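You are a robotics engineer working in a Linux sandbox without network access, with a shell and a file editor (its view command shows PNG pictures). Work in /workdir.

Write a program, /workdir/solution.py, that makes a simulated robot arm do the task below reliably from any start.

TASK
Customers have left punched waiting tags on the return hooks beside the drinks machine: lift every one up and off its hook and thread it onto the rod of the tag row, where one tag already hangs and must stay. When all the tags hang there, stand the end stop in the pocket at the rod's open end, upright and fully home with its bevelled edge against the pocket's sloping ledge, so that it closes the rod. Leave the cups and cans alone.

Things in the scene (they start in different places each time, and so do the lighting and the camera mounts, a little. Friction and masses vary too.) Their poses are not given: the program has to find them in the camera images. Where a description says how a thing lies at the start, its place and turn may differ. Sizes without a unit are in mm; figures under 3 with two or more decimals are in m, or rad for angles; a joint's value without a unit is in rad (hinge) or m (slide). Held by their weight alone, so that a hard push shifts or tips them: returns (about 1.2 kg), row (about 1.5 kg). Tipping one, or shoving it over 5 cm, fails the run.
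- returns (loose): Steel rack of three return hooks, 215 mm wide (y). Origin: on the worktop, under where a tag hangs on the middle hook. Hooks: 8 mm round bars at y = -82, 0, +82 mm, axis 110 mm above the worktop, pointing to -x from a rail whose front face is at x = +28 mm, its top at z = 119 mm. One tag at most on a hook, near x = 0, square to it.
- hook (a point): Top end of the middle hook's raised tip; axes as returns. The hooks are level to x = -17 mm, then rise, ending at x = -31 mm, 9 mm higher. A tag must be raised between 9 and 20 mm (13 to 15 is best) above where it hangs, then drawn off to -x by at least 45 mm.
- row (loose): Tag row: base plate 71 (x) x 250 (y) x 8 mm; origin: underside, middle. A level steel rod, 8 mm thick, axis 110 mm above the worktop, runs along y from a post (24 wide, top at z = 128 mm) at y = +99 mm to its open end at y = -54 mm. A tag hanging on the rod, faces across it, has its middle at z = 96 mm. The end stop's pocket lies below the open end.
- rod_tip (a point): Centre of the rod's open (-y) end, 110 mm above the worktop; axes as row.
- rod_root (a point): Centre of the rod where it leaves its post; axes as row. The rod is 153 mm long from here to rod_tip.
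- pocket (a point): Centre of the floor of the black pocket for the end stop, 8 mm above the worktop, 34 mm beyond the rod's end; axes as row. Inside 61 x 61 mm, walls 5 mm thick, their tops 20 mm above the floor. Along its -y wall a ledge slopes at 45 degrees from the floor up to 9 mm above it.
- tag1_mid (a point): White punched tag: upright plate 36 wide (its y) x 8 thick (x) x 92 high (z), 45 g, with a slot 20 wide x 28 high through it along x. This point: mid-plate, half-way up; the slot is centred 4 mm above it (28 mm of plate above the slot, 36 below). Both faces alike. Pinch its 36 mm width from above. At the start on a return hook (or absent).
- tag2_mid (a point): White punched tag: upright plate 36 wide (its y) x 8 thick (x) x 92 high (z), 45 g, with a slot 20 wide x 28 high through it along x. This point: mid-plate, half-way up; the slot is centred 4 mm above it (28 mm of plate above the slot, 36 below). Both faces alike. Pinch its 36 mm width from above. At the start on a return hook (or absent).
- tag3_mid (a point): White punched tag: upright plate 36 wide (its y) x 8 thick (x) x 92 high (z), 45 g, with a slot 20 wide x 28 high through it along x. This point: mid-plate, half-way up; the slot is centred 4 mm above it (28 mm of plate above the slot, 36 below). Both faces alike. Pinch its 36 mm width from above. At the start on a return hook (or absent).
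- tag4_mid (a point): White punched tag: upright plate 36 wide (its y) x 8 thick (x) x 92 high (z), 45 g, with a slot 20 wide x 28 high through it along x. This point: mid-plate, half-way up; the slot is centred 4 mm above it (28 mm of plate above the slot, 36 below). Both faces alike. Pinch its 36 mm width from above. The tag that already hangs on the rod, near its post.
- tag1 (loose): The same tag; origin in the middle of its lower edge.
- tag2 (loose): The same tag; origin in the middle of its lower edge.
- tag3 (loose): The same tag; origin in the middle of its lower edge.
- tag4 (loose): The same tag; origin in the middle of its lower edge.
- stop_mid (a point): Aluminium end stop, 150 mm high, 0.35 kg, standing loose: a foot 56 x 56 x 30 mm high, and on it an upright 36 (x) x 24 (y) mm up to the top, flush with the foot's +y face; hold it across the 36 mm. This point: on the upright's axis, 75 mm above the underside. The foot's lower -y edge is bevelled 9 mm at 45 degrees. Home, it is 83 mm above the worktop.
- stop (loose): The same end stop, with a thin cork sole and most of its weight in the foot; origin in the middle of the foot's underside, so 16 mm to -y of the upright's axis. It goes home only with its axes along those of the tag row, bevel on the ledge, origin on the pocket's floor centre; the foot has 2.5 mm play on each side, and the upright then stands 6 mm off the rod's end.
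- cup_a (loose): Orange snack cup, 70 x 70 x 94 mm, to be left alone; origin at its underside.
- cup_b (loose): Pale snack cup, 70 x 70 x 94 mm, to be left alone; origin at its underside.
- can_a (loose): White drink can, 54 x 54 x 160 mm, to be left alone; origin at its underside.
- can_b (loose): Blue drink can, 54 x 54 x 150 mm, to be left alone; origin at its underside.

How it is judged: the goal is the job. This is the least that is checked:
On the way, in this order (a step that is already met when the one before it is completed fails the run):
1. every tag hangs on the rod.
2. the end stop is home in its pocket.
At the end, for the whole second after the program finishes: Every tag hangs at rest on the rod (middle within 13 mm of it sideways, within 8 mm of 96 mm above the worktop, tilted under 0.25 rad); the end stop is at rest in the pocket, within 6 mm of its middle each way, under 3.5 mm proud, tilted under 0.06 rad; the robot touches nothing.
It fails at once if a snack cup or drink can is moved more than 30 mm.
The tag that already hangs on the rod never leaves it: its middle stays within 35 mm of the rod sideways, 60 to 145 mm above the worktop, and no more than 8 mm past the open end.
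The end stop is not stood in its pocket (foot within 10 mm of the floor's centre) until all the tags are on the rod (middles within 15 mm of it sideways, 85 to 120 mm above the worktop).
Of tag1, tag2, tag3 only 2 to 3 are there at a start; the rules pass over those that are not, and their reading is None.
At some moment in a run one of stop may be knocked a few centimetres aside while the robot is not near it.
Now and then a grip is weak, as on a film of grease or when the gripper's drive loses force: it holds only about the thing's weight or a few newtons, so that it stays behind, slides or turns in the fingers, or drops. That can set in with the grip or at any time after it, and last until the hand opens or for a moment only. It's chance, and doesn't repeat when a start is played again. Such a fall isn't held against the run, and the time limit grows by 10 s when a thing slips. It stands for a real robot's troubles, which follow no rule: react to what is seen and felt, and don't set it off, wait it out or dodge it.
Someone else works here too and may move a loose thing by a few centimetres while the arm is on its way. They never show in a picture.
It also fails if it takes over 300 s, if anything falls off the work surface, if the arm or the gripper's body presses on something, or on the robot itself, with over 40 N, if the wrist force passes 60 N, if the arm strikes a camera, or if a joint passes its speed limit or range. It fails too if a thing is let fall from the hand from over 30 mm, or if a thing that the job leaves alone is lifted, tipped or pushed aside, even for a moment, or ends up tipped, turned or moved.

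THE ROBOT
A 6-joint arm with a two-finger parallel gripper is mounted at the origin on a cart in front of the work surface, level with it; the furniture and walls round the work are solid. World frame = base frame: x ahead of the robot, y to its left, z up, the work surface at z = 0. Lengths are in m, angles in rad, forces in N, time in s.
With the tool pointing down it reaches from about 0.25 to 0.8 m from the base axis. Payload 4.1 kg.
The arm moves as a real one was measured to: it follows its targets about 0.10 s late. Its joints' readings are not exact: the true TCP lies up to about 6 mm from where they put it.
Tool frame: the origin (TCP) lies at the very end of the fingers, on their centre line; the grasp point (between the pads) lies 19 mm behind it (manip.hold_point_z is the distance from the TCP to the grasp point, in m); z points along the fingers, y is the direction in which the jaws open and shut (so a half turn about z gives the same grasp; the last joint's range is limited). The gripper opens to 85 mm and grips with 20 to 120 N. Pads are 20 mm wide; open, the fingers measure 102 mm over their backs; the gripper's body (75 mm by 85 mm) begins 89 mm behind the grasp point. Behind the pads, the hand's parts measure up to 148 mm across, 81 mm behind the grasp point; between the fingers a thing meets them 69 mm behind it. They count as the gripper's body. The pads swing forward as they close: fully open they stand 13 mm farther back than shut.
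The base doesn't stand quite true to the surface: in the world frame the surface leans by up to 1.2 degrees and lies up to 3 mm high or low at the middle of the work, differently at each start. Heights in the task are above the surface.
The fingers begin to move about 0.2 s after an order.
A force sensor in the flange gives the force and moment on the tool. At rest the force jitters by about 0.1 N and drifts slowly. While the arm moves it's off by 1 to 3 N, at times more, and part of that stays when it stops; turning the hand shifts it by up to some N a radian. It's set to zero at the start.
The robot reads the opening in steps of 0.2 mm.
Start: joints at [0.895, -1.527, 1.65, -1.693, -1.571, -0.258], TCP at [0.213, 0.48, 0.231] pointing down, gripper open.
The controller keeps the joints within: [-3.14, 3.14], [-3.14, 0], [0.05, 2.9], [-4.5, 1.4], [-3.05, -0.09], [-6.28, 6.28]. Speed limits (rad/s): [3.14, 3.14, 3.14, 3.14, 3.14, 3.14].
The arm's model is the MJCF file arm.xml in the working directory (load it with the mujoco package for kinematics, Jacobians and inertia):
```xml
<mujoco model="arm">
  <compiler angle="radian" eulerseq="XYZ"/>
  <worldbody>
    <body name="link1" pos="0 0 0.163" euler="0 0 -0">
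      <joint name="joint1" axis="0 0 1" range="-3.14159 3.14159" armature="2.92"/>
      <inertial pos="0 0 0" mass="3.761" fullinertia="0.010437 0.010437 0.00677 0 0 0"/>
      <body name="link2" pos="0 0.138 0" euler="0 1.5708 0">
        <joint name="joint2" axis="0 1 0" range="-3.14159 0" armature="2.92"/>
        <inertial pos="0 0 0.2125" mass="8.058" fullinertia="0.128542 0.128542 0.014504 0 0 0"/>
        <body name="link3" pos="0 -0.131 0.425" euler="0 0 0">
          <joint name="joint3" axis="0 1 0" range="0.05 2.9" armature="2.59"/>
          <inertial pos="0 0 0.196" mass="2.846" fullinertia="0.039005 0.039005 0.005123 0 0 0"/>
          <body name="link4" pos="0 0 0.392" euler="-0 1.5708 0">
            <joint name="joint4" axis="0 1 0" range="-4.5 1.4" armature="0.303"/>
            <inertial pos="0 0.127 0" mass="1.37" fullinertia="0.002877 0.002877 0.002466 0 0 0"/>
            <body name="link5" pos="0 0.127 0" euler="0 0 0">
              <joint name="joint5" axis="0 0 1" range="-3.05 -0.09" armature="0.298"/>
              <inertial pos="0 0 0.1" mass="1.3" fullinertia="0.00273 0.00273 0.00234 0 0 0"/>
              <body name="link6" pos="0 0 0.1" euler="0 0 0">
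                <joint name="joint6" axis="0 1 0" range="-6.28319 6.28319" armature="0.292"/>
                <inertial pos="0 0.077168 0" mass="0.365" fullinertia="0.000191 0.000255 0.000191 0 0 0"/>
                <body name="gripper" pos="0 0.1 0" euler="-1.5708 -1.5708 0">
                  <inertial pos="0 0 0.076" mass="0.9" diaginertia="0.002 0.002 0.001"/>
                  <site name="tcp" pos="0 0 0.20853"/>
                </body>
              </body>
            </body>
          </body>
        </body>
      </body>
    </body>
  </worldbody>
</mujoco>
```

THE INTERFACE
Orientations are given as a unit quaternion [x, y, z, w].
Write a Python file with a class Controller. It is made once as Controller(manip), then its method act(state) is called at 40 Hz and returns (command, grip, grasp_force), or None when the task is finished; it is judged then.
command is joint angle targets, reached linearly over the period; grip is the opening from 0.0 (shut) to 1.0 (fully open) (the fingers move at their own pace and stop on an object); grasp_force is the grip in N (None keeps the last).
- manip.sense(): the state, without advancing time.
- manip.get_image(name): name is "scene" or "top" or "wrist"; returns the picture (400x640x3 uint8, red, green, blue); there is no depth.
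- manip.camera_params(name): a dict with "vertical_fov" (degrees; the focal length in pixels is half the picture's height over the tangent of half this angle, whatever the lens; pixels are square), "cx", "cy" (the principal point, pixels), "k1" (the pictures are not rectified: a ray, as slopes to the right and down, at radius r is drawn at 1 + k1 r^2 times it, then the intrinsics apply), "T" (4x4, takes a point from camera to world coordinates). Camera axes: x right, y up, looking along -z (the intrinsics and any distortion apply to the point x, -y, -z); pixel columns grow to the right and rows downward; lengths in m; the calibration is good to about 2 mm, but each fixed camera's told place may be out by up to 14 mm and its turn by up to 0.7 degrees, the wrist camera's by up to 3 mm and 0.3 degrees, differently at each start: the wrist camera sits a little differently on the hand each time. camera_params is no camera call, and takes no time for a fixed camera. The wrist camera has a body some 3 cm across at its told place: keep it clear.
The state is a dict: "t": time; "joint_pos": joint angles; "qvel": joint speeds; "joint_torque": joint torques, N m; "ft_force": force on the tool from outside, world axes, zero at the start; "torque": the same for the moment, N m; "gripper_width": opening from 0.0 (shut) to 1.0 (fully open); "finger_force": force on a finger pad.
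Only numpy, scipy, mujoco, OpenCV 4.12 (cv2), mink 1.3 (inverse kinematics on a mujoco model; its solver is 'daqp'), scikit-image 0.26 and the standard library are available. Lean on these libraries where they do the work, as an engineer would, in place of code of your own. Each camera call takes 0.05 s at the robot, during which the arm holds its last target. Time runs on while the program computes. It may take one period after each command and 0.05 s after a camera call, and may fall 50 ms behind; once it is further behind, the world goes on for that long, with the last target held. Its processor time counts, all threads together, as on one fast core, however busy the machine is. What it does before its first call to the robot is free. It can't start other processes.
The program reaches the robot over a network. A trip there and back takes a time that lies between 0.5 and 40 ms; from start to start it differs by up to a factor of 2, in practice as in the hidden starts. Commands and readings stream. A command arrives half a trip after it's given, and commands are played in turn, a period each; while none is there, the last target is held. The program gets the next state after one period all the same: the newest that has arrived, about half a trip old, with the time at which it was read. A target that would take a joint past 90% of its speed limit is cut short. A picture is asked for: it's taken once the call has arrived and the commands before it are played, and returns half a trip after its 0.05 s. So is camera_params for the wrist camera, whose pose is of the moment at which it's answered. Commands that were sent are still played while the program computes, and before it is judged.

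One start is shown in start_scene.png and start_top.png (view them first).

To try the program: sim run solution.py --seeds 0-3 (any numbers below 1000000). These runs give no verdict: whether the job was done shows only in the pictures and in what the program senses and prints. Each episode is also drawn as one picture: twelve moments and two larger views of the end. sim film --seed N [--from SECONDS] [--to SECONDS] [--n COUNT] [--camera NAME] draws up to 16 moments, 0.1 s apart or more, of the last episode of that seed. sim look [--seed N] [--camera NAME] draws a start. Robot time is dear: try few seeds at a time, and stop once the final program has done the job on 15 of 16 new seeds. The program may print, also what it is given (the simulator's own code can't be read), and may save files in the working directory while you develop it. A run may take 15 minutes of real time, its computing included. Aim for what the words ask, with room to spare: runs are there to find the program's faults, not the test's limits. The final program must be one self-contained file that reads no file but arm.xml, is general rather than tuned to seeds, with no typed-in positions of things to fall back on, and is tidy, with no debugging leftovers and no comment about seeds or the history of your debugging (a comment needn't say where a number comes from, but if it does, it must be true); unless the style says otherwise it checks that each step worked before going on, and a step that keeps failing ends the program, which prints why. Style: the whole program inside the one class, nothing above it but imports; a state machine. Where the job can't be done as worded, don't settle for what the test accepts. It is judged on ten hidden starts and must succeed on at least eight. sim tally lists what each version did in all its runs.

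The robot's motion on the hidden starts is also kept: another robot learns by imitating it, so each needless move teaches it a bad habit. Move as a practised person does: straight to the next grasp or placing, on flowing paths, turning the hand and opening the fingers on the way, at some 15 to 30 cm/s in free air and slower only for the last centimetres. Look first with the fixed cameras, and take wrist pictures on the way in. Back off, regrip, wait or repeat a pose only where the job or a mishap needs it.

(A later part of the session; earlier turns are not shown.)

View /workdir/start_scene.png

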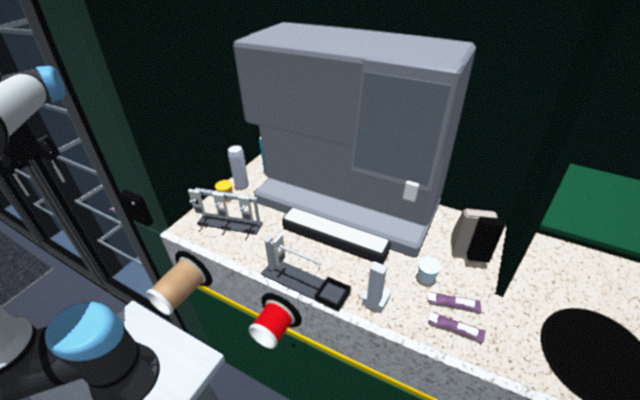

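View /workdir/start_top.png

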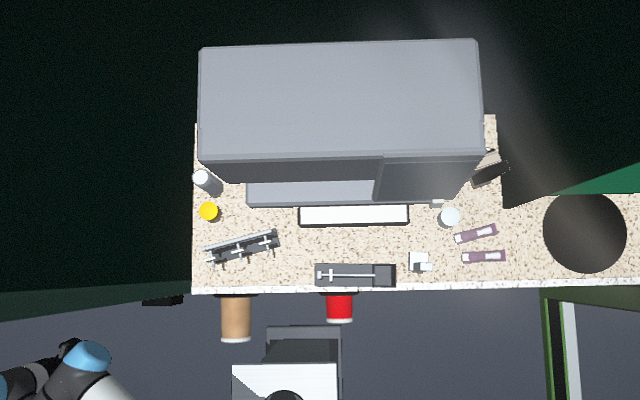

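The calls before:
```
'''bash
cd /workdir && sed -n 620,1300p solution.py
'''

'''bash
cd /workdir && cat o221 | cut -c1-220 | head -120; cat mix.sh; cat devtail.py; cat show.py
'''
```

```text
    def clear_height(self):
        """How high the stop's sole must be to pass, turning as it may, straight from where it is to the pocket."""
        path = np.linspace((self.pose_of(self.goal) @ self.in_hand)[:3, 3], self.in_pocket(0, 0.012)[:3, 3], 40)
        rack, row = self.in_axes_of("returns", path), self.in_axes_of("row", path)
        if ((abs(row[:, 0]) < 0.08) & (abs(row[:, 1] - 0.04) < 0.115)).any() or self.near_clutter(path[8:-8], 0.045):
            return 0.170
        if ((abs(rack[:, 0] - 0.005) < 0.10) & (abs(rack[:, 1]) < 0.165)).any():
            return 0.142
        return 0.062

    def grasps(self, pose):
        """The ways with room round them to pinch a fallen tag, fingertips at its upper face, handiest first.

        Each is the hand's pose, and the tag's with its axes turned so that the hand is on its +x side.
        """
        options = []
        leans, alongs = np.radians(np.arange(0, 141, 10)), (0.028, 0.014, 0, -0.016, -0.03)
        for flip, side, lean, along in product((0, np.pi), (0, np.pi), leans, alongs):
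            tag = pose @ self.frame(yaw=flip)
            hand = tag @ self.frame((0, 0, along), pitch=lean) @ self.frame((0, 0, 0.004), np.pi + side, roll=np.pi)
            tilt = np.arccos(np.clip(-hand[2, 2], -1, 1))
            if tilt < np.radians(36):
                options.append((lean + 0.5 * tilt + 0.2 * side - 10 * along, hand, tag))
        return ((hand, tag) for _, hand, tag in sorted(options, key=lambda option: option[0]) if self.has_room(hand))

    def threading_grasp(self, pose):
        """The handiest of those grasps with which the tag can be threaded; or None."""
        return next(((hand, tag) for hand, tag in self.grasps(pose) if self.can_thread(inv(hand) @ tag)), None)

    def toppling_stroke(self, tag):
        """Hand poses astride a tag on its long edge that push it over, onto bare worktop if possible; or None."""
        options, steps = [], np.linspace(0.012, 0.033, 4)
        for way, side, along in product((1, -1), (0, np.pi), (0, -0.03, 0.03)):
            push = way * self.unit(tag[:3, 0] * [1, 1, 0])
            across = np.arctan2(push[1], push[0]) + np.pi / 2
            spot = tag[:3, 3] + along * tag[:3, 2] + (0, 0, 0.008)
            stroke = [self.frame(spot + step * push, across + side, roll=np.pi) for step in steps]
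            flat = self.frame(tag[:3, 3] + 0.025 * push, across, pitch=-np.pi / 2)
            if flat[0, 3] > self.WORKTOP_FRONT + 0.02 and all(map(self.has_room, stroke)):
                turn = abs(self.coordinates(stroke[0]) - self.goal)[3]
                options.append(((not self.is_bare(flat), abs(along), turn), stroke))
        return min(options, key=lambda option: option[0])[1] if options else None

    def is_bare(self, flat):
        """Whether there is bare worktop for a tag to lie flat at a pose."""
        outline = np.array([(flat @ [0, y, z, 1])[:3] for y in (-0.018, 0.018) for z in (-0.046, 0, 0.046)])
        row, rack, stop = (self.in_axes_of(name, outline) for name in ("row", "returns", "stop"))
        footprints = (row, (0.04, 0.13)), (rack - (0.021, 0, 0), (0.035, 0.113)), (stop, (0.045, 0.045))
        taken = any((abs(points[:, :2]) < half).all(1).any() for points, half in footprints)
        return self.workable(outline - (0.02, 0, 0)).all() and not taken and not self.near_clutter(outline, 0.015)

    def free_spot(self):
        """The nearest place to lay the held tag flat from which it can be picked up for threading; or None."""
        here = self.hand()[:3, 3]
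        spots = product(np.arange(self.WORKTOP_FRONT + 0.04, self.MACHINE_FRONT - 0.03, 0.015),
                        here[1] + np.arange(-0.5, 0.51, 0.025))
        for spot in sorted(spots, key=lambda spot: norm(spot - here[:2])):
            for yaw in np.arange(8) * np.pi / 4:
                flat = self.frame((*spot, self.worktop_height(self.frame((*spot, 0))) + 0.003), yaw, pitch=-np.pi / 2)
                if self.is_bare(flat) and self.has_room(flat @ inv(self.in_hand)) and self.threading_grasp(flat):
                    return flat
        return None

    def has_room(self, hand):
        """Whether the hand, narrowly open, clears the furniture and the other things at a pose and on the way to it."""
        others = self.geoms_of(name for name in self.poses if name not in (self.subject, *self.HAND_PARTS))
        for back in (0.0, 0.04, 0.10):
            pose = hand @ self.frame((0, 0, -back))
            reach = max((self.HAND_CORNERS @ pose[0, :3]).max(), 0.06 - 0.33 * pose[0, 2]) + pose[0, 3]
            if reach > self.MACHINE_FRONT + 0.025 or not self.clears_post(pose):
                return False
            self.pose_hand(pose, self.NARROW_OPENING)
            self.update_scene()
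            for part, other in product(self.geoms_of(self.HAND_PARTS), others):
                if mujoco.mj_geomDistance(self.scene, self.scene_data, part, other, 0.01, None) < 0.0015:
                    return False
        return True

    # ---------------------------------------------------------------- motion

    @staticmethod
    def frame(position=(0, 0, 0), yaw=0.0, pitch=0.0, roll=0.0):
        pose = np.eye(4)
        pose[:3, :3] = Rotation.from_euler("ZYX", [yaw, pitch, roll]).as_matrix()
        pose[:3, 3] = position
        return pose

    def about(self, height, **angles):
        """A turn about the point at this height on a thing's z axis."""
        return self.frame((0, 0, height), **angles) @ self.frame((0, 0, -height))

    def pose_of(self, coordinates):
        return self.frame(coordinates[:3], *coordinates[3:])

    @staticmethod
    def coordinates(pose):
        """Position, yaw, pitch and roll of a hand pose, the yaw within the last joint's range."""
        yaw, pitch, roll = Rotation.from_matrix(pose[:3, :3]).as_euler("ZYX")
        return np.r_[pose[:3, 3], (yaw + 1.25) % (2 * np.pi) - 1.25, pitch, roll % (2 * np.pi)]

    def hand(self, joints=None):
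        self.arm_data.qpos[:] = self.state["joint_pos"] if joints is None else joints
        mujoco.mj_kinematics(self.arm.model, self.arm_data)
        pose, tcp = np.eye(4), self.arm_data.site("tcp")
        pose[:3, :3], pose[:3, 3] = tcp.xmat.reshape(3, 3), tcp.xpos
        return pose

    def width(self):
        return self.state["gripper_width"] * self.FULL_OPENING

    def push(self):
        return self.force - self.force_zero

    def move(self, pose, speed):
        """Begin a straight stroke to a pose. Strokes add up, so one begun early rounds the corner."""
        target = self.coordinates(pose)
        change, self.goal = target - self.goal, target
        length = max(norm(change[:3]), 0.16 * norm(change[3:]))
        ramp = max(min(np.pi / 2 * speed / self.ACCELERATION, np.sqrt(np.pi / 2 * length / self.ACCELERATION)), 0.075)
        self.strokes.append({"change": change, "ramp": ramp, "span": max(length / speed, ramp), "time": 0.0})

    def halt(self):
        self.goal, self.strokes = self.coordinates(self.hand()), []

    def brake(self):
        """Cut the strokes short so that the hand slows smoothly to rest."""
        for stroke in self.strokes:
            span = np.clip(stroke["time"], self.PERIOD, stroke["span"])
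            self.goal = self.goal - stroke["change"] * (1 - span / stroke["span"])
            stroke.update(change=stroke["change"] * span / stroke["span"], span=span)

    def time_left(self):
        return max((stroke["span"] + stroke["ramp"] - stroke["time"] for stroke in self.strokes), default=0.0)

    def joint_targets(self):
        """Advance the strokes by one period and solve for the joints."""
        command = self.goal.copy()
        for stroke in self.strokes:
            stroke["time"] += self.PERIOD
            times = np.maximum([stroke["time"], stroke["time"] - stroke["span"]], 0) / stroke["ramp"]
            covered = stroke["ramp"] * np.where(times < 1, times / 2 - np.sin(np.pi * times) / (2 * np.pi), times - 0.5)
            command -= stroke["change"] * (1 - (covered[0] - covered[1]) / stroke["span"])
        self.strokes = [stroke for stroke in self.strokes if stroke["time"] < stroke["span"] + stroke["ramp"]]
        self.tcp_task.set_target(mink.SE3.from_matrix(self.pose_of(command)))
        for _ in range(2):
            self.arm.integrate_inplace(mink.solve_ik(self.arm, [self.tcp_task], 1.0, "daqp", damping=1e-8), 1.0)
        return self.arm.q.copy()

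    def wait(self, seconds):
        for _ in range(round(seconds / self.PERIOD)):
            yield

    def travel(self, lead=0.0):
        """Wait until the strokes under way are `lead` seconds from their end."""
        while self.time_left() > lead:
            yield

    def go(self, pose, speed=FAST, lead=0.0):
        """Move to a pose. The hand turns only while upright: leaning, it would swing the wrist into the machine."""
        ends = self.goal, self.coordinates(pose)
        if abs(ends[1][3] - ends[0][3]) > 0.5 and max(abs(end[4]) for end in ends) > 0.2:
            for end in ends:
                self.move(self.pose_of([*end[:4], 0, np.pi]), speed)
                yield from self.travel(0.15)
        self.move(pose, speed)
        yield from self.travel(lead)

    def carry(self, pose, speed=FAST, lead=0.0):
        """Bring the held thing to a pose."""
        yield from self.go(pose @ inv(self.in_hand), speed, lead)

    def come_down_to(self, pose):
        """Cross high over everything to a pose's place, then descend to it."""
        yield from self.rise(self.OVERHEAD, lead=0.1)
        yield from self.go(self.frame((0, 0, max(self.goal[2] - pose[2, 3], 0))) @ pose, lead=0.15)
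        yield from self.go(pose, self.NEAR)

    def rise(self, height, lead=0.0):
        """Go up until the fingertips are this high over the worktop; a hand leaning by the post then leaves it."""
        pose = self.pose_of(self.goal)
        pose[2, 3] = max(pose[2, 3], self.worktop_height(pose) + height)
        if pose[1, 3] > self.LANE and self.leans(pose):
            yield from self.go(pose, lead=0.3)
            pose, lead = self.in_lane(pose), min(lead, 0.2)
        yield from self.go(pose, lead=lead)

    def touch(self, pose, speed, force):
        """Move towards a pose; stop and return true on meeting an upward force."""
        self.move(pose, speed)
        while self.time_left() > 0.03:
            yield
            if self.push()[2] > force:
                self.halt()
                return True
        return False

    def take_hold(self):
        """Close on the subject; true if the fingers stop at its width."""
        self.guard(None)
        self.opening, widths = 0.0, []
        while len(widths) < 60:
            yield
            widths.append(self.width())
            if len(widths) > 3 and widths[0] - widths[-1] > 0.004 and widths[-3] - widths[-1] < 0.0005:
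                break
        if abs(widths[-1] - self.WIDTH) > 0.004:
            return False
        self.held, self.in_hand = self.subject, inv(self.pose_of(self.goal)) @ self.poses[self.subject]
        self.set_waiting(self.held, False)
        return True

    def open_fingers(self):
        if self.held:
            self.poses[self.held] = self.pose_of(self.goal) @ self.in_hand
        self.held, self.opening = None, self.OPENING
        self.guard(None)
        for _ in range(60):
            yield
            if self.width() > self.OPENING - 0.007:
                break

    # ---------------------------------------------------------------- finding things

    def find_layout(self, top):
        """Find the row, the rack, the stop unless it is in the hand, and whatever else stands on the worktop.

        Each time this fails it tries more places, and searches farther round them.
        """
        effort = 1 + sum(count for reason, count in self.setbacks.items() if "not all found" in reason)
        self.layout_is_rough, found = True, True
        plates = self.islands(self.plan_view(top), (0.064, 0.225), np.arange(-1.3, 1.31, 0.1), 0.4, 2 + 2 * effort)
        reach, turns = (0.016 * effort, 0.032 * effort, 0), 0.05 * np.arange(-1 - effort, 2 + effort)
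        for name, middle in ("row", 0.0), ("returns", 0.021):
            starts = [plate @ self.frame((-middle, 0, 0)) for plate in plates]
            found &= self.locate([name], top, starts, reach, turns, 0.004, self.ON_PLAN, tries=4) > self.GOOD_FIT
        if self.held != "stop":
            feet = self.islands(self.plan_view(top, ("row", "returns")), (0.06, 0.06), (0, np.pi / 4), 0.3, 3 * effort)
            if self.ruled_out is not None:
                feet = [foot for foot in feet if norm(foot[:2, 3] - self.ruled_out) > 0.05] or feet
            reach, turns = (0.024, 0.024, 0), np.arange(16) * np.pi / 8
            found &= self.locate(["stop"], top, feet, reach, turns, 0.004, self.ON_PLAN, tries=5) > self.FAIR_FIT
        ground, _, warmth = self.plan_view(top, ("row", "returns", "stop"))
        warmth = cv2.blur(warmth, (5, 5))
        strange = ((warmth < -0.45) | (warmth > 1.2)) & (ground[..., 0] > self.WORKTOP_FRONT + 0.045)
        self.clutter = self.in_axes_of("row", ground[strange])
        return found

    def first_tag(self, views):
        """Hang a tag on the rod and on every hook in the model, and choose the first one to fetch.

        At most one hook is empty, so the middle one has a tag if the left one looks the least likely to.
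        """
        self.poses.update({tag: self.on_hook(tag) for tag in self.HOOKS}, **{"hanging tag": self.on_rod(0.074)})
        self.riders = {"row": ["hanging tag"], "returns": list(self.HOOKS)}
        rack, scores = self.poses["returns"], np.zeros(len(self.HOOKS))
        for view in views:
            self.locate(["returns"], view, [rack], (0.04, 0.04, 0), [0], 0.004, self.STANDING, tries=1)
            scores += [self.locate([tag], view, [self.on_hook(tag)], (0.008, 0, 0), [0], 0.002, self.HANGING)
                       for tag in self.HOOKS]
        self.poses.update({tag: self.on_hook(tag) for tag in self.HOOKS})
        self.shift(["returns"], rack)
        return "middle tag" if scores.argmin() == 0 and scores[0] < 0.85 else "left tag"

    def check_hooks(self, view):
        """Measure the tag on each hook that is in sight, and strike off the hooks that are empty."""
        for tag in self.HOOKS:
            if tag not in self.threaded:
                self.poses[tag] = self.on_hook(tag)
                if tag == self.subject or len(self.outline([tag], view)[0]) > 50:
                    self.set_waiting(tag, self.hangs(tag, view, [self.on_hook(tag)], 0.016))
                if tag not in self.riders["returns"]:
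                    del self.poses[tag]

    def set_waiting(self, tag, waiting):
        others = [other for other in self.riders["returns"] if other != tag]
        self.riders["returns"] = others + [tag] if waiting else others

    def hangs(self, tag, view, places, reach):
        """Whether a tag hangs within `reach` along its bar of one of the places, straight or else askew."""
< truncated lines 280-404 >
...ag)
        shapes["returns"] = [box((-9, 51), (-107.5, 107.5), (0, 5), "plate"),
                             box((28, 40), (-106, 106), (103, 119), "steel", 2.5),
                             *(bar((34, y, 8), (34, y, 105), 6) for y in (-100, 100)),
                             *(bar((-17, y, 110), (28, y, 110), 4) for y in (-82, 0, 82)),
                             *(bar((-17, y, 110), (-27, y, 119), 4) for y in (-82, 0, 82))]
        shapes["row"] = [box((-35.5, 35.5), (-125, 125), (0, 8), "plate"),
                         box((-12, 12), (99, 112), (0, 128), "steel", 3),
                         bar((0, 99, 110), (0, -50, 110), 4),
                         box((-30.5, 30.5), (-118.5, -109.5), (8, 8.5), "black"),
                         *(box(x, (-123.5, -52.5), (8, 28), "black", 1) for x in ((-35.5, -30.5), (30.5, 35.5))),
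                         *(box((-35.5, 35.5), y, (8, 28), "black", 1) for y in ((-123.5, -118.5), (-57.5, -52.5)))]
        shapes["stop"] = [box((-28, 28), (-28, 28), (9, 30), "steel"), box((-28, 28), (-19, 28), (0, 9), "steel"),
                          box((-18, 18), (4, 28), (25, 150), "steel", 3)]
        for name, side in (("left finger", -1), ("right finger", 1)):
            shapes[name] = [box((-10, 10), (0, 1.5 * side), (-61.5, -1.5), "black"),
                            box((-10, 10), (1.5 * side, 7 * side), (-45, -1.5), "finger"),
                            box((-10, 10), (1.5 * side, 17 * side), (-70, -45), "linkage"),
                            box((-19, 19), (4 * side, 28 * side), (-90, -68), "linkage"),
                            box((-19, 19), (-2 * side, 50 * side), (-110, -82), "linkage")]
        shapes["palm"] = [box((-38, 38), (-43, 43), (-210, -108), "linkage"),
                          box((38, 100), (-37, 0), (-210, -170), "linkage")]
        return shapes

    def build_scene(self):
        """A MuJoCo model of the shapes for casting rays, and points spread along the shapes' edges.

        Each shape is a body of its own, as mj_multiRay misses the far ends of a body made of several.
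        Rays pass through the palm, which has the camera inside it.
        """
        spec, tones, self.edges, self.geoms = mujoco.MjSpec(), [], {}, {}
        for name, parts in self.shapes().items():
            body, samples = spec.worldbody.add_body(name=name, mocap=True), []
            for centre, half, axes, radius, material, is_bar in parts:
                core = half - radius
                piece = body.add_body(pos=centre, quat=Rotation.from_matrix(axes).as_quat(scalar_first=True))
                piece.add_geom(type=mujoco.mjtGeom.mjGEOM_CAPSULE if is_bar else mujoco.mjtGeom.mjGEOM_BOX,
                               size=[radius, core[2], 0] if is_bar else half, group=int(name == "palm"))
                for i, sign_a, sign_b in product(range(3), (-1, 1), (-1, 1)):
                    a, b = (i + 1) % 3, (i + 2) % 3
                    along, face_a, face_b = axes[:, i], sign_a * axes[:, a], sign_b * axes[:, b]
                    count = int(2 * core[i] / (0.005 if core[i] > 0.04 else 0.003)) + 1
                    for part in (2 * np.arange(count) + 1) / count - 1:
                        point = centre + part * core[i] * along + core[a] * face_a + core[b] * face_b
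                        samples.append([*point, *along, *face_a, *face_b, radius, is_bar, len(tones)])
                tones.append(self.TONES[material])
            self.edges[name], self.geoms[name] = np.array(samples), range(len(tones) - len(parts), len(tones))
        self.geom_tones = np.array([*tones, self.TONES["worktop"]])
        self.scene = spec.compile()
        self.scene_data = mujoco.MjData(self.scene)

    def geoms_of(self, names):
        return [geom for name in names for geom in self.geoms[name]]

    def pose_hand(self, hand, width):
        """Put the model's hand at a pose; its fingers swing back on their links as they open."""
        drawn_back = 0.057 * (0.995 - np.sqrt(1 - (width / 0.114 - 0.1) ** 2))
        self.poses["palm"] = hand
        for name, side in (("left finger", -1), ("right finger", 1)):
            self.poses[name] = hand @ self.frame((0, side * width / 2, -drawn_back))

    def shift(self, names, pose):
        """Put the first named thing at a pose; the others, and the tags that hang on it, go along."""
        change = pose @ inv(self.poses.setdefault(names[0], pose))
        for name in names[1:] + self.riders.get(names[0], []):
            self.poses[name] = change @ self.poses[name]
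        self.poses[names[0]] = pose

    def update_scene(self):
        """Pose the MuJoCo model; things without a pose are parked far away."""
        data = self.scene_data
        data.mocap_pos[:] = 0, 0, 50
        for name, pose in self.poses.items():
            index = self.scene.body(name).mocapid[0]
            data.mocap_pos[index] = pose[:3, 3]
            mujoco.mju_mat2Quat(data.mocap_quat[index], pose[:3, :3].ravel())
        mujoco.mj_kinematics(self.scene, data)
        mujoco.mj_comPos(self.scene, data)

    def cast(self, eye, targets):
        """What the model shows from an eye towards each target: the geom (-1 for none), its distance and its tone."""
        self.update_scene()
        rays, shape = self.unit(targets - eye).ravel(), targets.shape[:-1]
        geom, distance, facing = np.zeros(len(rays) // 3, np.int32), np.zeros(len(rays) // 3), np.zeros(len(rays))
        if len(rays):
            seen = np.array([1, 0, 0, 0, 0, 0], np.uint8)
            mujoco.mj_multiRay(self.scene, self.scene_data, eye.copy(), rays, seen, True, -1,
                               geom, distance, facing, len(geom), 10.0)
        tone = self.geom_tones[geom]
        tone[:, 0] -= 0.6 * (geom >= 0) * (1 - np.clip(facing[2::3], 0, 1))
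        return geom.reshape(shape), distance.reshape(shape), tone.reshape(*shape, 2)

    @staticmethod
    def unit(vectors):
        return vectors / (norm(vectors, axis=-1, keepdims=True) + 1e-12)

    def outline(self, names, view):
        """Visible edge points of things, with each edge's normal in the picture and the change of tone across it."""
        core, along, face_a, face_b = np.concatenate([
            self.edges[name][:, :12].reshape(-1, 4, 3) @ self.poses[name][:3, :3].T
            + np.outer([1, 0, 0, 0], self.poses[name][:3, 3]) for name in names]).transpose(1, 0, 2)
        radius, is_bar, geom = np.concatenate([self.edges[name][:, 12:] for name in names]).T
        eye = view["pose"][:3, 3]
        sight = self.unit(eye - core)
        a, b = (face_a * sight).sum(1), (face_b * sight).sum(1)
        crease = (np.minimum(a, b) > 0.12 * (radius > 0)) & (is_bar == 0)
        outward = np.where(crease[:, None], face_a + face_b, abs(b)[:, None] * face_a + abs(a)[:, None] * face_b)
        points = core + radius[:, None] * self.unit(outward)
        pixels = self.project(view, points)
        keep = (crease | (a * b < 0)) & ((pixels > 4) & (pixels < np.subtract(view["image"].shape[1::-1], 5))).all(1)
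        points, pixels, along, sight, geom = (values[keep] for values in (points, pixels, along, sight, geom))
        rounding = (radius * (1 - is_bar))[keep]
        depth = norm(points - eye, axis=1)
        aside = (0.42 * rounding + depth / view["focal"])[:, None] * self.unit(np.cross(along, sight))
        hit, distance, tone = self.cast(eye, np.array([points + aside, points - aside]))
        contrast = (tone[0] - tone[1]) / self.TONE_SCALE
        hidden = ((hit >= 0) & (hit != geom) & (distance < depth - 0.006)).any(0)
        keep = (hit == geom).any(0) & ~hidden & (norm(contrast, axis=1) > 0.6)
        normal = self.unit((self.project(view, points + 0.001 * along) - pixels)[:, ::-1] * [1, -1])
        normal *= np.sign((normal * (self.project(view, points + aside) - pixels)).sum(1))[:, None]
        return points[keep], normal[keep], self.unit(contrast[keep])

    @staticmethod
    def edge_weight(slope):
        """From 0 for no step of tone, or one the wrong way round, to 1 for a strong one."""
        power = np.maximum(slope, 0) ** 2
        return power / (power + 0.16)

    def find_edges(self, view, pixels, normal, contrast, span):
        """Offsets and weights of the edges within `span` pixels along each normal."""
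        steps = np.arange(-span - 2, span + 3)
        line = pixels[:, None] + steps[:, None] * normal[:, None]
        beside = normal[:, None, ::-1] * [1, -1]
        tones, colour = (sum(self.sample(view[layer], line + k * beside) for k in (-1, 0, 1)) / 3
                         for layer in ("tones", "image"))
        profile = np.einsum("nsc,nc->ns", tones, contrast)
        slope = profile[:, 2:] - profile[:, :-2]
        peak = (slope[:, 1:-1] > slope[:, :-2]) & (slope[:, 1:-1] >= slope[:, 2:])
        # The fraction of a pixel comes from the plain colours, as logarithms draw an edge to its dark side.
        jump = colour[:, 4:] - colour[:, :-4]
        sag = 1.5 * (colour[:, 4:] + colour[:, :-4]) - colour[:, 1:-3] - colour[:, 2:-2] - colour[:, 3:-1]
        fraction = np.clip((sag * jump).sum(-1) / ((jump ** 2).sum(-1) + 20), -1, 1)
        return steps[2:-2] + fraction, peak * self.edge_weight(slope[:, 1:-1])

    def fit(self, names, view, freedom, spans=(6, 3)):
        """Move things onto the edges near their outline; returns the share of it that the picture bears out."""
        prior, stiffness = self.poses[names[0]], np.power(freedom, -2.0)
        for span in spans:
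            points, normal, contrast = self.outline(names, view)
            if len(points) < 12:
                return 0.0
            pose, pixels = self.poses[names[0]], self.project(view, points)
            offset, weight = self.find_edges(view, pixels, normal, contrast, span)
            axes = pose[:3, :3].T[:, None]
            motions = np.concatenate([np.broadcast_to(axes, (3, *points.shape)), np.cross(axes, points - pose[:3, 3])])
            jacobian = ((self.project(view, points + 1e-5 * motions) - pixels) * normal).sum(-1).T / 1e-5
            drift = (mink.SE3.from_matrix(prior).inverse() @ mink.SE3.from_matrix(pose)).log()
            step, rows = np.zeros(6), np.arange(len(points))
            for width in np.geomspace(span / 2, 0.9, 9):
                support = weight * np.exp(-0.5 * ((offset - (jacobian @ step)[:, None]) / width) ** 2)
                best = support.argmax(1)
                weighted = jacobian.T * support[rows, best] / (1.5 * max(width, 1.0)) ** 2
                pull = weighted @ offset[rows, best] - stiffness * drift
                step = solve(weighted @ jacobian + np.diag(stiffness), pull)
            self.shift(names, pose @ mink.SE3.exp(step).as_matrix())
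        return support[rows, best].sum() / max(len(points), view["least points"])

    def search(self, names, view, start, reach, step, level):
        """The score and pose of the best shift of an outline on a grid, along the thing's axes or else the world's."""
        self.shift(names, start)
        outline = self.outline(names, view)
        points, normal, contrast = (v[::1 + len(v) // 130] for v in outline)
        if len(points) < 12:
            return 0.0, start
        blur = max(round(step * view["focal"] / norm(view["pose"][:3, 3] - start[:3, 3])) / 2, 0.6)
        if blur not in view["gradients"]:
            smooth = cv2.GaussianBlur(view["tones"], (0, 0), blur) * (max(blur, 1) / 4)
            view["gradients"][blur] = cv2.merge([cv2.Sobel(smooth, -1, 1, 0), cv2.Sobel(smooth, -1, 0, 1)])
        grid = np.meshgrid(*(step * np.arange(-round(r / step), round(r / step) + 1) for r in reach))
        shifts = np.stack(grid, -1).reshape(-1, 3) @ (np.eye(3) if level else start[:3, :3].T)
        gradient = self.sample(view["gradients"][blur], self.project(view, points + shifts[:, None]))
        expected = (normal[:, :, None] * contrast[:, None]).reshape(-1, 4).astype(np.float32)
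        scores = self.edge_weight(np.einsum("snc,nc->sn", gradient, expected)).mean(1)
        evidence = min(len(outline[0]) / view["least points"], 1)
        return evidence * scores.max(), self.frame(shifts[scores.argmax()]) @ start

    def locate(self, names, view, starts, reach, turns, step, freedom, tries=1, level=False):
        """Search round each start at each turn, fit the likeliest finds and keep the best; returns its score."""
        found = [self.search(names, view, start @ self.frame(yaw=turn), reach, step, level)
                 for start, turn in product(starts, turns)]
        fitted = []
        for _, pose in sorted(found, key=lambda find: -find[0])[:tries]:
            self.shift(names, pose)
            fitted.append((self.fit(names, view, freedom), self.poses[names[0]]))
        score, pose = max(fitted, key=lambda find: find[0])
        self.shift(names, pose)
        return score

    def plan_view(self, top, known=()):
        """The top picture on a level grid: the grid, and its brightness and warmth against the bare worktop's.

        The known things are painted out as bare worktop.
        """
        x, y = np.meshgrid(np.arange(self.WORKTOP_FRONT - 0.02, self.MACHINE_FRONT + 0.06, self.PLAN_CELL),
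                           np.arange(-0.7, 0.3, self.PLAN_CELL), indexing="ij")
        ground = np.dstack([x, y, np.full_like(x, 0.01)])
        tones = self.sample(top["tones"], self.project(top, ground))
        tones -= np.percentile(tones, 60, axis=(0, 1))
        if known:
            covered = np.isin(self.cast(top["pose"][:3, 3], ground)[0], self.geoms_of(known))
            tones[cv2.dilate(covered.astype(np.uint8), np.ones((5, 5))) > 0] = 0
        return ground, *cv2.split(tones)

    def islands(self, plan, size, yaws, darkness, count):
        """The poses at which a rectangle, greyer and by `darkness` darker, best stands out from bare worktop."""
        ground, light, warmth = plan
        layer = np.clip(warmth, -1.5, 0.2) + darkness * np.clip(light, -1.5, 0)
        bare = (warmth > -0.7).astype(np.float32)
        u, v = np.meshgrid(*[np.arange(-28, 29) * self.PLAN_CELL] * 2, indexing="ij")
        scores = []
        for yaw in yaws:
            across, along = u * np.cos(yaw) + v * np.sin(yaw), v * np.cos(yaw) - u * np.sin(yaw)
            beyond = np.maximum(abs(across) - size[0] / 2, abs(along) - size[1] / 2)
            core, ring = (mask / mask.sum() for mask in (beyond < 0, (beyond > 0.004) & (beyond < 0.02)))
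            contrast = cv2.filter2D(layer, -1, ring - core, borderType=cv2.BORDER_REPLICATE)
            scores.append(contrast * cv2.filter2D(bare, -1, ring))
        best = np.max(scores, 0) * self.workable(ground)
        peaks = peak_local_max(best, min_distance=int(size[1] / self.PLAN_CELL / 3), threshold_rel=1 / count,
                               num_peaks=count, exclude_border=False)
        return [self.frame((*ground[i, j, :2], 0), yaws[np.argmax(scores, 0)[i, j]]) for i, j in peaks]
```

```text
seed 221: stopped at 24.18 s: the arm or the gripper's body pressed on something with over 40 N (gripper body on coffee_machine_1_c5) (24.18 s, 0.94 s of it while the program computed)
  peaks (forces smoothed over 0.04 s; joint_speed as a share of its limit): {'wrist_N': 40.87, 'joint_speed': 0.8}; upsets: ['stop was moved 17 mm at 8.9 s']
  printed:
    0.03 >> survey None
    0.05    v0 row score 0.70 world [454.0 -174.1 0.1] [-7.2 -0.0 0.0] 56 ms
    0.05    v0 returns score 0.71 world [426.7 163.1 -0.1] [-5.9 -0.0 -0.0] 40 ms
    0.05    v0 stop score 0.66 world [515.7 -442.6 -0.1] [-143.3 -0.0 0.0] 82 ms
    0.05    v1 returns score 0.74 world [426.9 163.2 -2.2] [-5.8 -0.2 -0.3] 10 ms
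    0.05    v1 left tag score 0.66 returns [0.7 81.7 96.0] [-1.1 1.5 -0.5] 2 ms
    0.05    v1 middle tag score 0.68 returns [-3.3 0.1 96.0] [1.1 1.0 -0.1] 4 ms
    0.05    v1 right tag score 0.60 returns [-6.0 -82.1 96.0] [-0.0 0.7 0.4] 4 ms
    0.05    v1 returns score 0.58 world [454.2 154.5 -6.3] [-5.2 -0.8 -0.2] 16 ms
    0.05    v1 left tag score 0.26 returns [-14.6 83.7 96.0] [-0.7 0.4 0.0] 4 ms
    0.05    v1 middle tag score 0.34 returns [-5.8 -0.1 96.0] [0.1 0.4 0.3] 4 ms
    0.05    v1 right tag score 0.36 returns [-5.9 -82.3 96.0] [-0.3 0.6 0.1] 4 ms
    0.57    v2 left finger score 0.52 hand [2.1 42.7 16.1] [-0.0 0.0 180.0] 8 ms
    1.68 >> reach_tag left tag
    2.99    v3 returns score 0.46 world [434.6 151.9 -6.0] [-5.6 -0.9 -0.7] 31 ms
    2.99    v3 left tag score 0.32 returns [2.2 82.9 96.1] [0.4 0.1 0.2] 8 ms
    2.99    v3 left tag score 0.32 returns [2.2 82.9 96.1] [0.4 0.1 0.2] 24 ms
    2.99    v3 middle tag score 0.29 returns [-2.3 0.1 96.0] [0.4 -0.1 -0.0] 8 ms
    2.99    v3 middle tag score 0.29 returns [-2.3 0.1 96.0] [0.4 -0.1 -0.0] 24 ms
    2.99    v3 right tag score 0.44 returns [-4.4 -82.4 95.9] [-0.1 0.1 -0.6] 4 ms
    2.99 >> reach_tag right tag
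    4.03    v4 returns score 0.43 world [433.8 152.1 -5.7] [-5.5 -1.2 -0.7] 36 ms
    4.03    v4 left tag score 0.40 returns [2.6 82.3 96.0] [-0.1 0.5 0.7] 8 ms
    4.03    v4 middle tag score 0.44 returns [-2.1 0.2 95.9] [0.3 0.2 0.6] 8 ms
    4.03    v4 right tag score 0.37 returns [-3.9 -81.9 95.9] [-0.4 0.4 0.1] 4 ms
    4.03    v4 right tag score 0.37 returns [-3.9 -81.9 95.9] [-0.4 0.4 0.1] 28 ms
    4.03 >> grasp right tag
    5.13 >> unhook right tag
    5.58    v5 right tag score 0.43 hand [0.2 -0.2 -3.2] [-179.7 0.0 0.1] 4 ms
    5.58    v5 right tag score 0.43 hand [0.2 -0.2 -3.2] [-179.7 0.0 0.1] 20 ms
    5.58    v5 right tag score 0.43 hand [0.2 -0.2 -3.2] [-179.7 0.0 0.1] 65 ms
    6.09 >> bring_tag right tag
    8.11    v6 row score 0.53 world [460.7 -185.4 -3.7] [-6.9 0.1 -1.0] 33 ms
    8.11    v6 right tag score 0.50 hand [0.1 -0.2 -3.1] [179.9 0.1 0.2] 4 ms
    8.11    v6 right tag score 0.51 hand [-0.7 -0.3 -5.2] [-179.7 0.7 0.1] 24 ms
    9.01 >> thread right tag
    9.12    v7 row score 0.54 world [460.9 -184.8 -3.9] [-6.9 0.2 -1.1] 8 ms
    9.12    v7 right tag score 0.52 hand [-0.0 -0.2 -3.9] [-179.9 0.6 0.2] 4 ms
    9.12    v7 right tag score 0.52 hand [-0.0 -0.2 -3.9] [-179.9 0.6 0.2] 20 ms
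    10.10 >> release_tag right tag
    10.57    v8 right tag score 0.39 row [0.3 37.2 96.3] [-90.2 0.2 1.4] 8 ms
    10.99 >> reach_tag left tag
    12.69    v9 returns score 0.52 world [434.5 152.4 -5.3] [-5.5 -1.0 -0.8] 33 ms
    12.69    v9 left tag score 0.35 returns [2.4 82.7 96.1] [0.6 -0.0 0.4] 8 ms
    12.69    v9 left tag score 0.35 returns [2.4 82.7 96.1] [0.6 -0.0 0.4] 28 ms
    12.69    v9 middle tag score 0.32 returns [-2.2 0.1 96.0] [0.5 0.0 -0.0] 4 ms
    12.69    v9 middle tag score 0.32 returns [-2.2 0.1 96.0] [0.5 0.0 -0.0] 28 ms
    12.69 >> grasp left tag
    14.33 >> unhook left tag
    15.16    v10 left tag score 0.40 hand [-2.3 0.0 -3.6] [180.0 -7.7 0.3] 6 ms
    15.16    v10 left tag score 0.43 hand [-1.5 0.2 -1.9] [179.9 -7.8 0.4] 20 ms
    15.16    v10 left tag score 0.43 hand [-1.5 0.2 -1.9] [179.9 -7.8 0.4] 72 ms
    15.72 >> bring_tag left tag
    18.56    v11 row score 0.63 world [460.4 -184.8 -4.4] [-6.9 0.2 -1.2] 30 ms
    18.56    v11 left tag score 0.46 hand [-2.3 -0.1 -2.9] [-179.7 -8.0 0.5] 4 ms
    18.56    v11 left tag score 0.48 hand [-1.7 0.0 -1.7] [-179.8 -8.1 0.7] 27 ms
    19.45 >> thread left tag
    19.57    v12 row score 0.62 world [460.9 -184.1 -4.2] [-7.0 0.2 -1.3] 10 ms
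    19.57    v12 left tag score 0.46 hand [-2.4 -0.1 -3.2] [-179.5 -8.2 0.6] 4 ms
    19.57    v12 left tag score 0.47 hand [-1.7 0.1 -1.8] [-179.6 -8.2 0.7] 20 ms
    20.34 >> release_tag left tag
    20.81    v13 left tag score 0.43 row [0.1 12.4 96.3] [-89.8 0.3 0.6] 7 ms
    21.23 >> reach_stop stop
    22.56 >> bumped stop
    22.9 s, stop: it bumped into something
    22.93 >> let_go stop
    23.01 >> reach_stop stop
    23.36 >> bumped stop
    23.7 s, stop: it bumped into something
    23.73 >> let_go stop
    23.81 >> reach_stop stop
    24.13 >> bumped stop
seed 221 drawn, picture: /workdir/pics/film_66_221.png
1 run
#!/bin/bash
# usage: mix.sh seed "PLAN"
cd /workdir; (cat solution.py devtail.py inj_mix.py; echo "VERBOSE = True; PLAN = $2") > dev$1.py; sim run dev$1.py --seeds $1 | tee -a runs.log; rm dev$1.py

_Base = Controller; VERBOSE = False
import pickle, os, time, traceback
class Controller(_Base):
    def __init__(s, manip):
        s.D = {'log': [], 'views': [], 'ev': []}; s.depth = 0; s.name=''
        _Base.__init__(s, manip)
    def say(s, *a):
        line = f"{s.state['t']:.2f} " + ' '.join(map(str, a)); s.D['ev'].append(line); VERBOSE and print(line)
    def enter(s, st):
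        s.name = st.__name__; s.say('>>', st.__name__, s.subject); _Base.enter(s, st)
    def make_view(s, image, camera, pose):
        v = _Base.make_view(s, image, camera, pose)
        s.D['views'].append(dict(im=image, cam=camera, pose=pose, t=s.state['t'], state=s.name, before=dict(s.poses), held=s.held, in_hand=s.in_hand, riders={k:list(x) for k,x in s.riders.items()}, subject=s.subject, mount=s.mount.copy(), width=s.width(), fits=[]))
        v['rec'] = s.D['views'][-1]
        return v
    def note(s, names, view, r, t0):
        P = s.poses[names[0]]; ref = np.eye(4); rn = 'world'
        if names[0] == s.held or 'finger' in names[0]: ref = view['hand']@s.frame(roll=np.pi); rn = 'hand'
        elif names[0] in s.HOOKS: rn = 'row' if s.name in ('release_tag','find_tag','pick_up') else 'returns'; ref = s.poses[rn]
        T = np.linalg.inv(ref) @ P
        s.say('   v%d' % (len(s.D['views']) - 1), names[0], 'score %.2f' % r, rn, '[%.1f %.1f %.1f]' % tuple(T[:3, 3] * 1000), '[%.1f %.1f %.1f]' % tuple(Rotation.from_matrix(T[:3, :3]).as_euler('ZYX', degrees=True)), '%.0f ms' % ((time.process_time() - t0) * 1000))
        view['rec']['fits'].append((names, dict(s.poses), r))
    def fit(s, names, view, *a, **k):
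        t0 = time.process_time(); r = _Base.fit(s, names, view, *a, **k)
        if not s.depth: s.note(names, view, r, t0)
        return r
    def locate(s, names, view, *a, **k):
        t0 = time.process_time(); s.depth += 1; r = _Base.locate(s, names, view, *a, **k); s.depth -= 1
        if not s.depth: s.note(names, view, r, t0)
        return r
    def act(s, st):
        try:
            out = _Base.act(s, st)
        except Exception:
            traceback.print_exc(); print(traceback.format_exc()); out = None
        if out is not None and hasattr(s, 'inject'): out = s.inject(st, out)
        s.D['log'].append((st, out, s.name, s.force_limit, s.push()))
        if out is None or st['t'] > 200:
            top = s.manip.get_image('top'); s.D['end'] = (top, s.manip.get_image('scene'), s.manip.get_image('wrist'))
            f = '/workdir/data/r%d.pkl' % os.getpid(); pickle.dump(s.D, open(f, 'wb')); print('saved', f)
            return None
        return out
from scipy.spatial.transform import Rotation
import sys,pickle,numpy as np,cv2
from solution import Controller as C
np.set_printoptions(precision=2,suppress=True,linewidth=170)
def load(n): return pickle.load(open(f'/workdir/data/r{n}.pkl','rb'))
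def ctl():
    import mink,mujoco
    c=C.__new__(C); c.build_scene(); c.poses={}; c.riders={'row':[],'returns':[]}
    c.arm=mink.Configuration(mujoco.MjModel.from_xml_path('arm.xml')); c.arm_data=mujoco.MjData(c.arm.model); return c
def view(c,r):
    v=c.make_view(r['im'],r['cam'],r['pose']); v['hand']=r['pose']@np.linalg.inv(r['mount']); return v
def dots(c,v,names,im,z):
    p,n,k=c.outline(names,v)
    if len(p)<2: return
    px=c.project(v,p); o,w=c.find_edges(v,px,n,k,3); s=(w*np.exp(-.5*(o/.9)**2)).max(1)
    for q,a in zip(px,s): cv2.circle(im,tuple(np.round(((q+.5)*z-.5)*8).astype(int)),8,(0,int(255*a),int(255*(1-a))),-1,cv2.LINE_AA,3)
def overlay(c,r,z=2,crop=(120,520)):
    v=view(c,r); im=cv2.resize(r['im'][:,:,::-1],None,fx=z,fy=z,interpolation=cv2.INTER_CUBIC)
    last={f[0][0]:f for f in r['fits']}
    for names,P,sc in last.values(): c.poses=P; dots(c,v,names,im,z)
    im=im[:,int(crop[0]*z):int(crop[1]*z)].copy(); cv2.putText(im,f"{r['t']:.1f} {r['state']}",(5,20),0,.7,(0,255,255),2); return im
def sheet(ims,cols,name):
    ims=ims+[ims[0]*0]*(-len(ims)%cols); cv2.imwrite(name,np.vstack([np.hstack(ims[i:i+cols]) for i in range(0,len(ims),cols)]))
if __name__=='__main__':
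    D=load(sys.argv[1])
    if len(sys.argv)==2: print('\n'.join(D['ev']))
    else:
        c=ctl(); sheet([overlay(c,D['views'][int(i)],1.6,(150,550)) for i in sys.argv[2:]],3,'a0.png')
```

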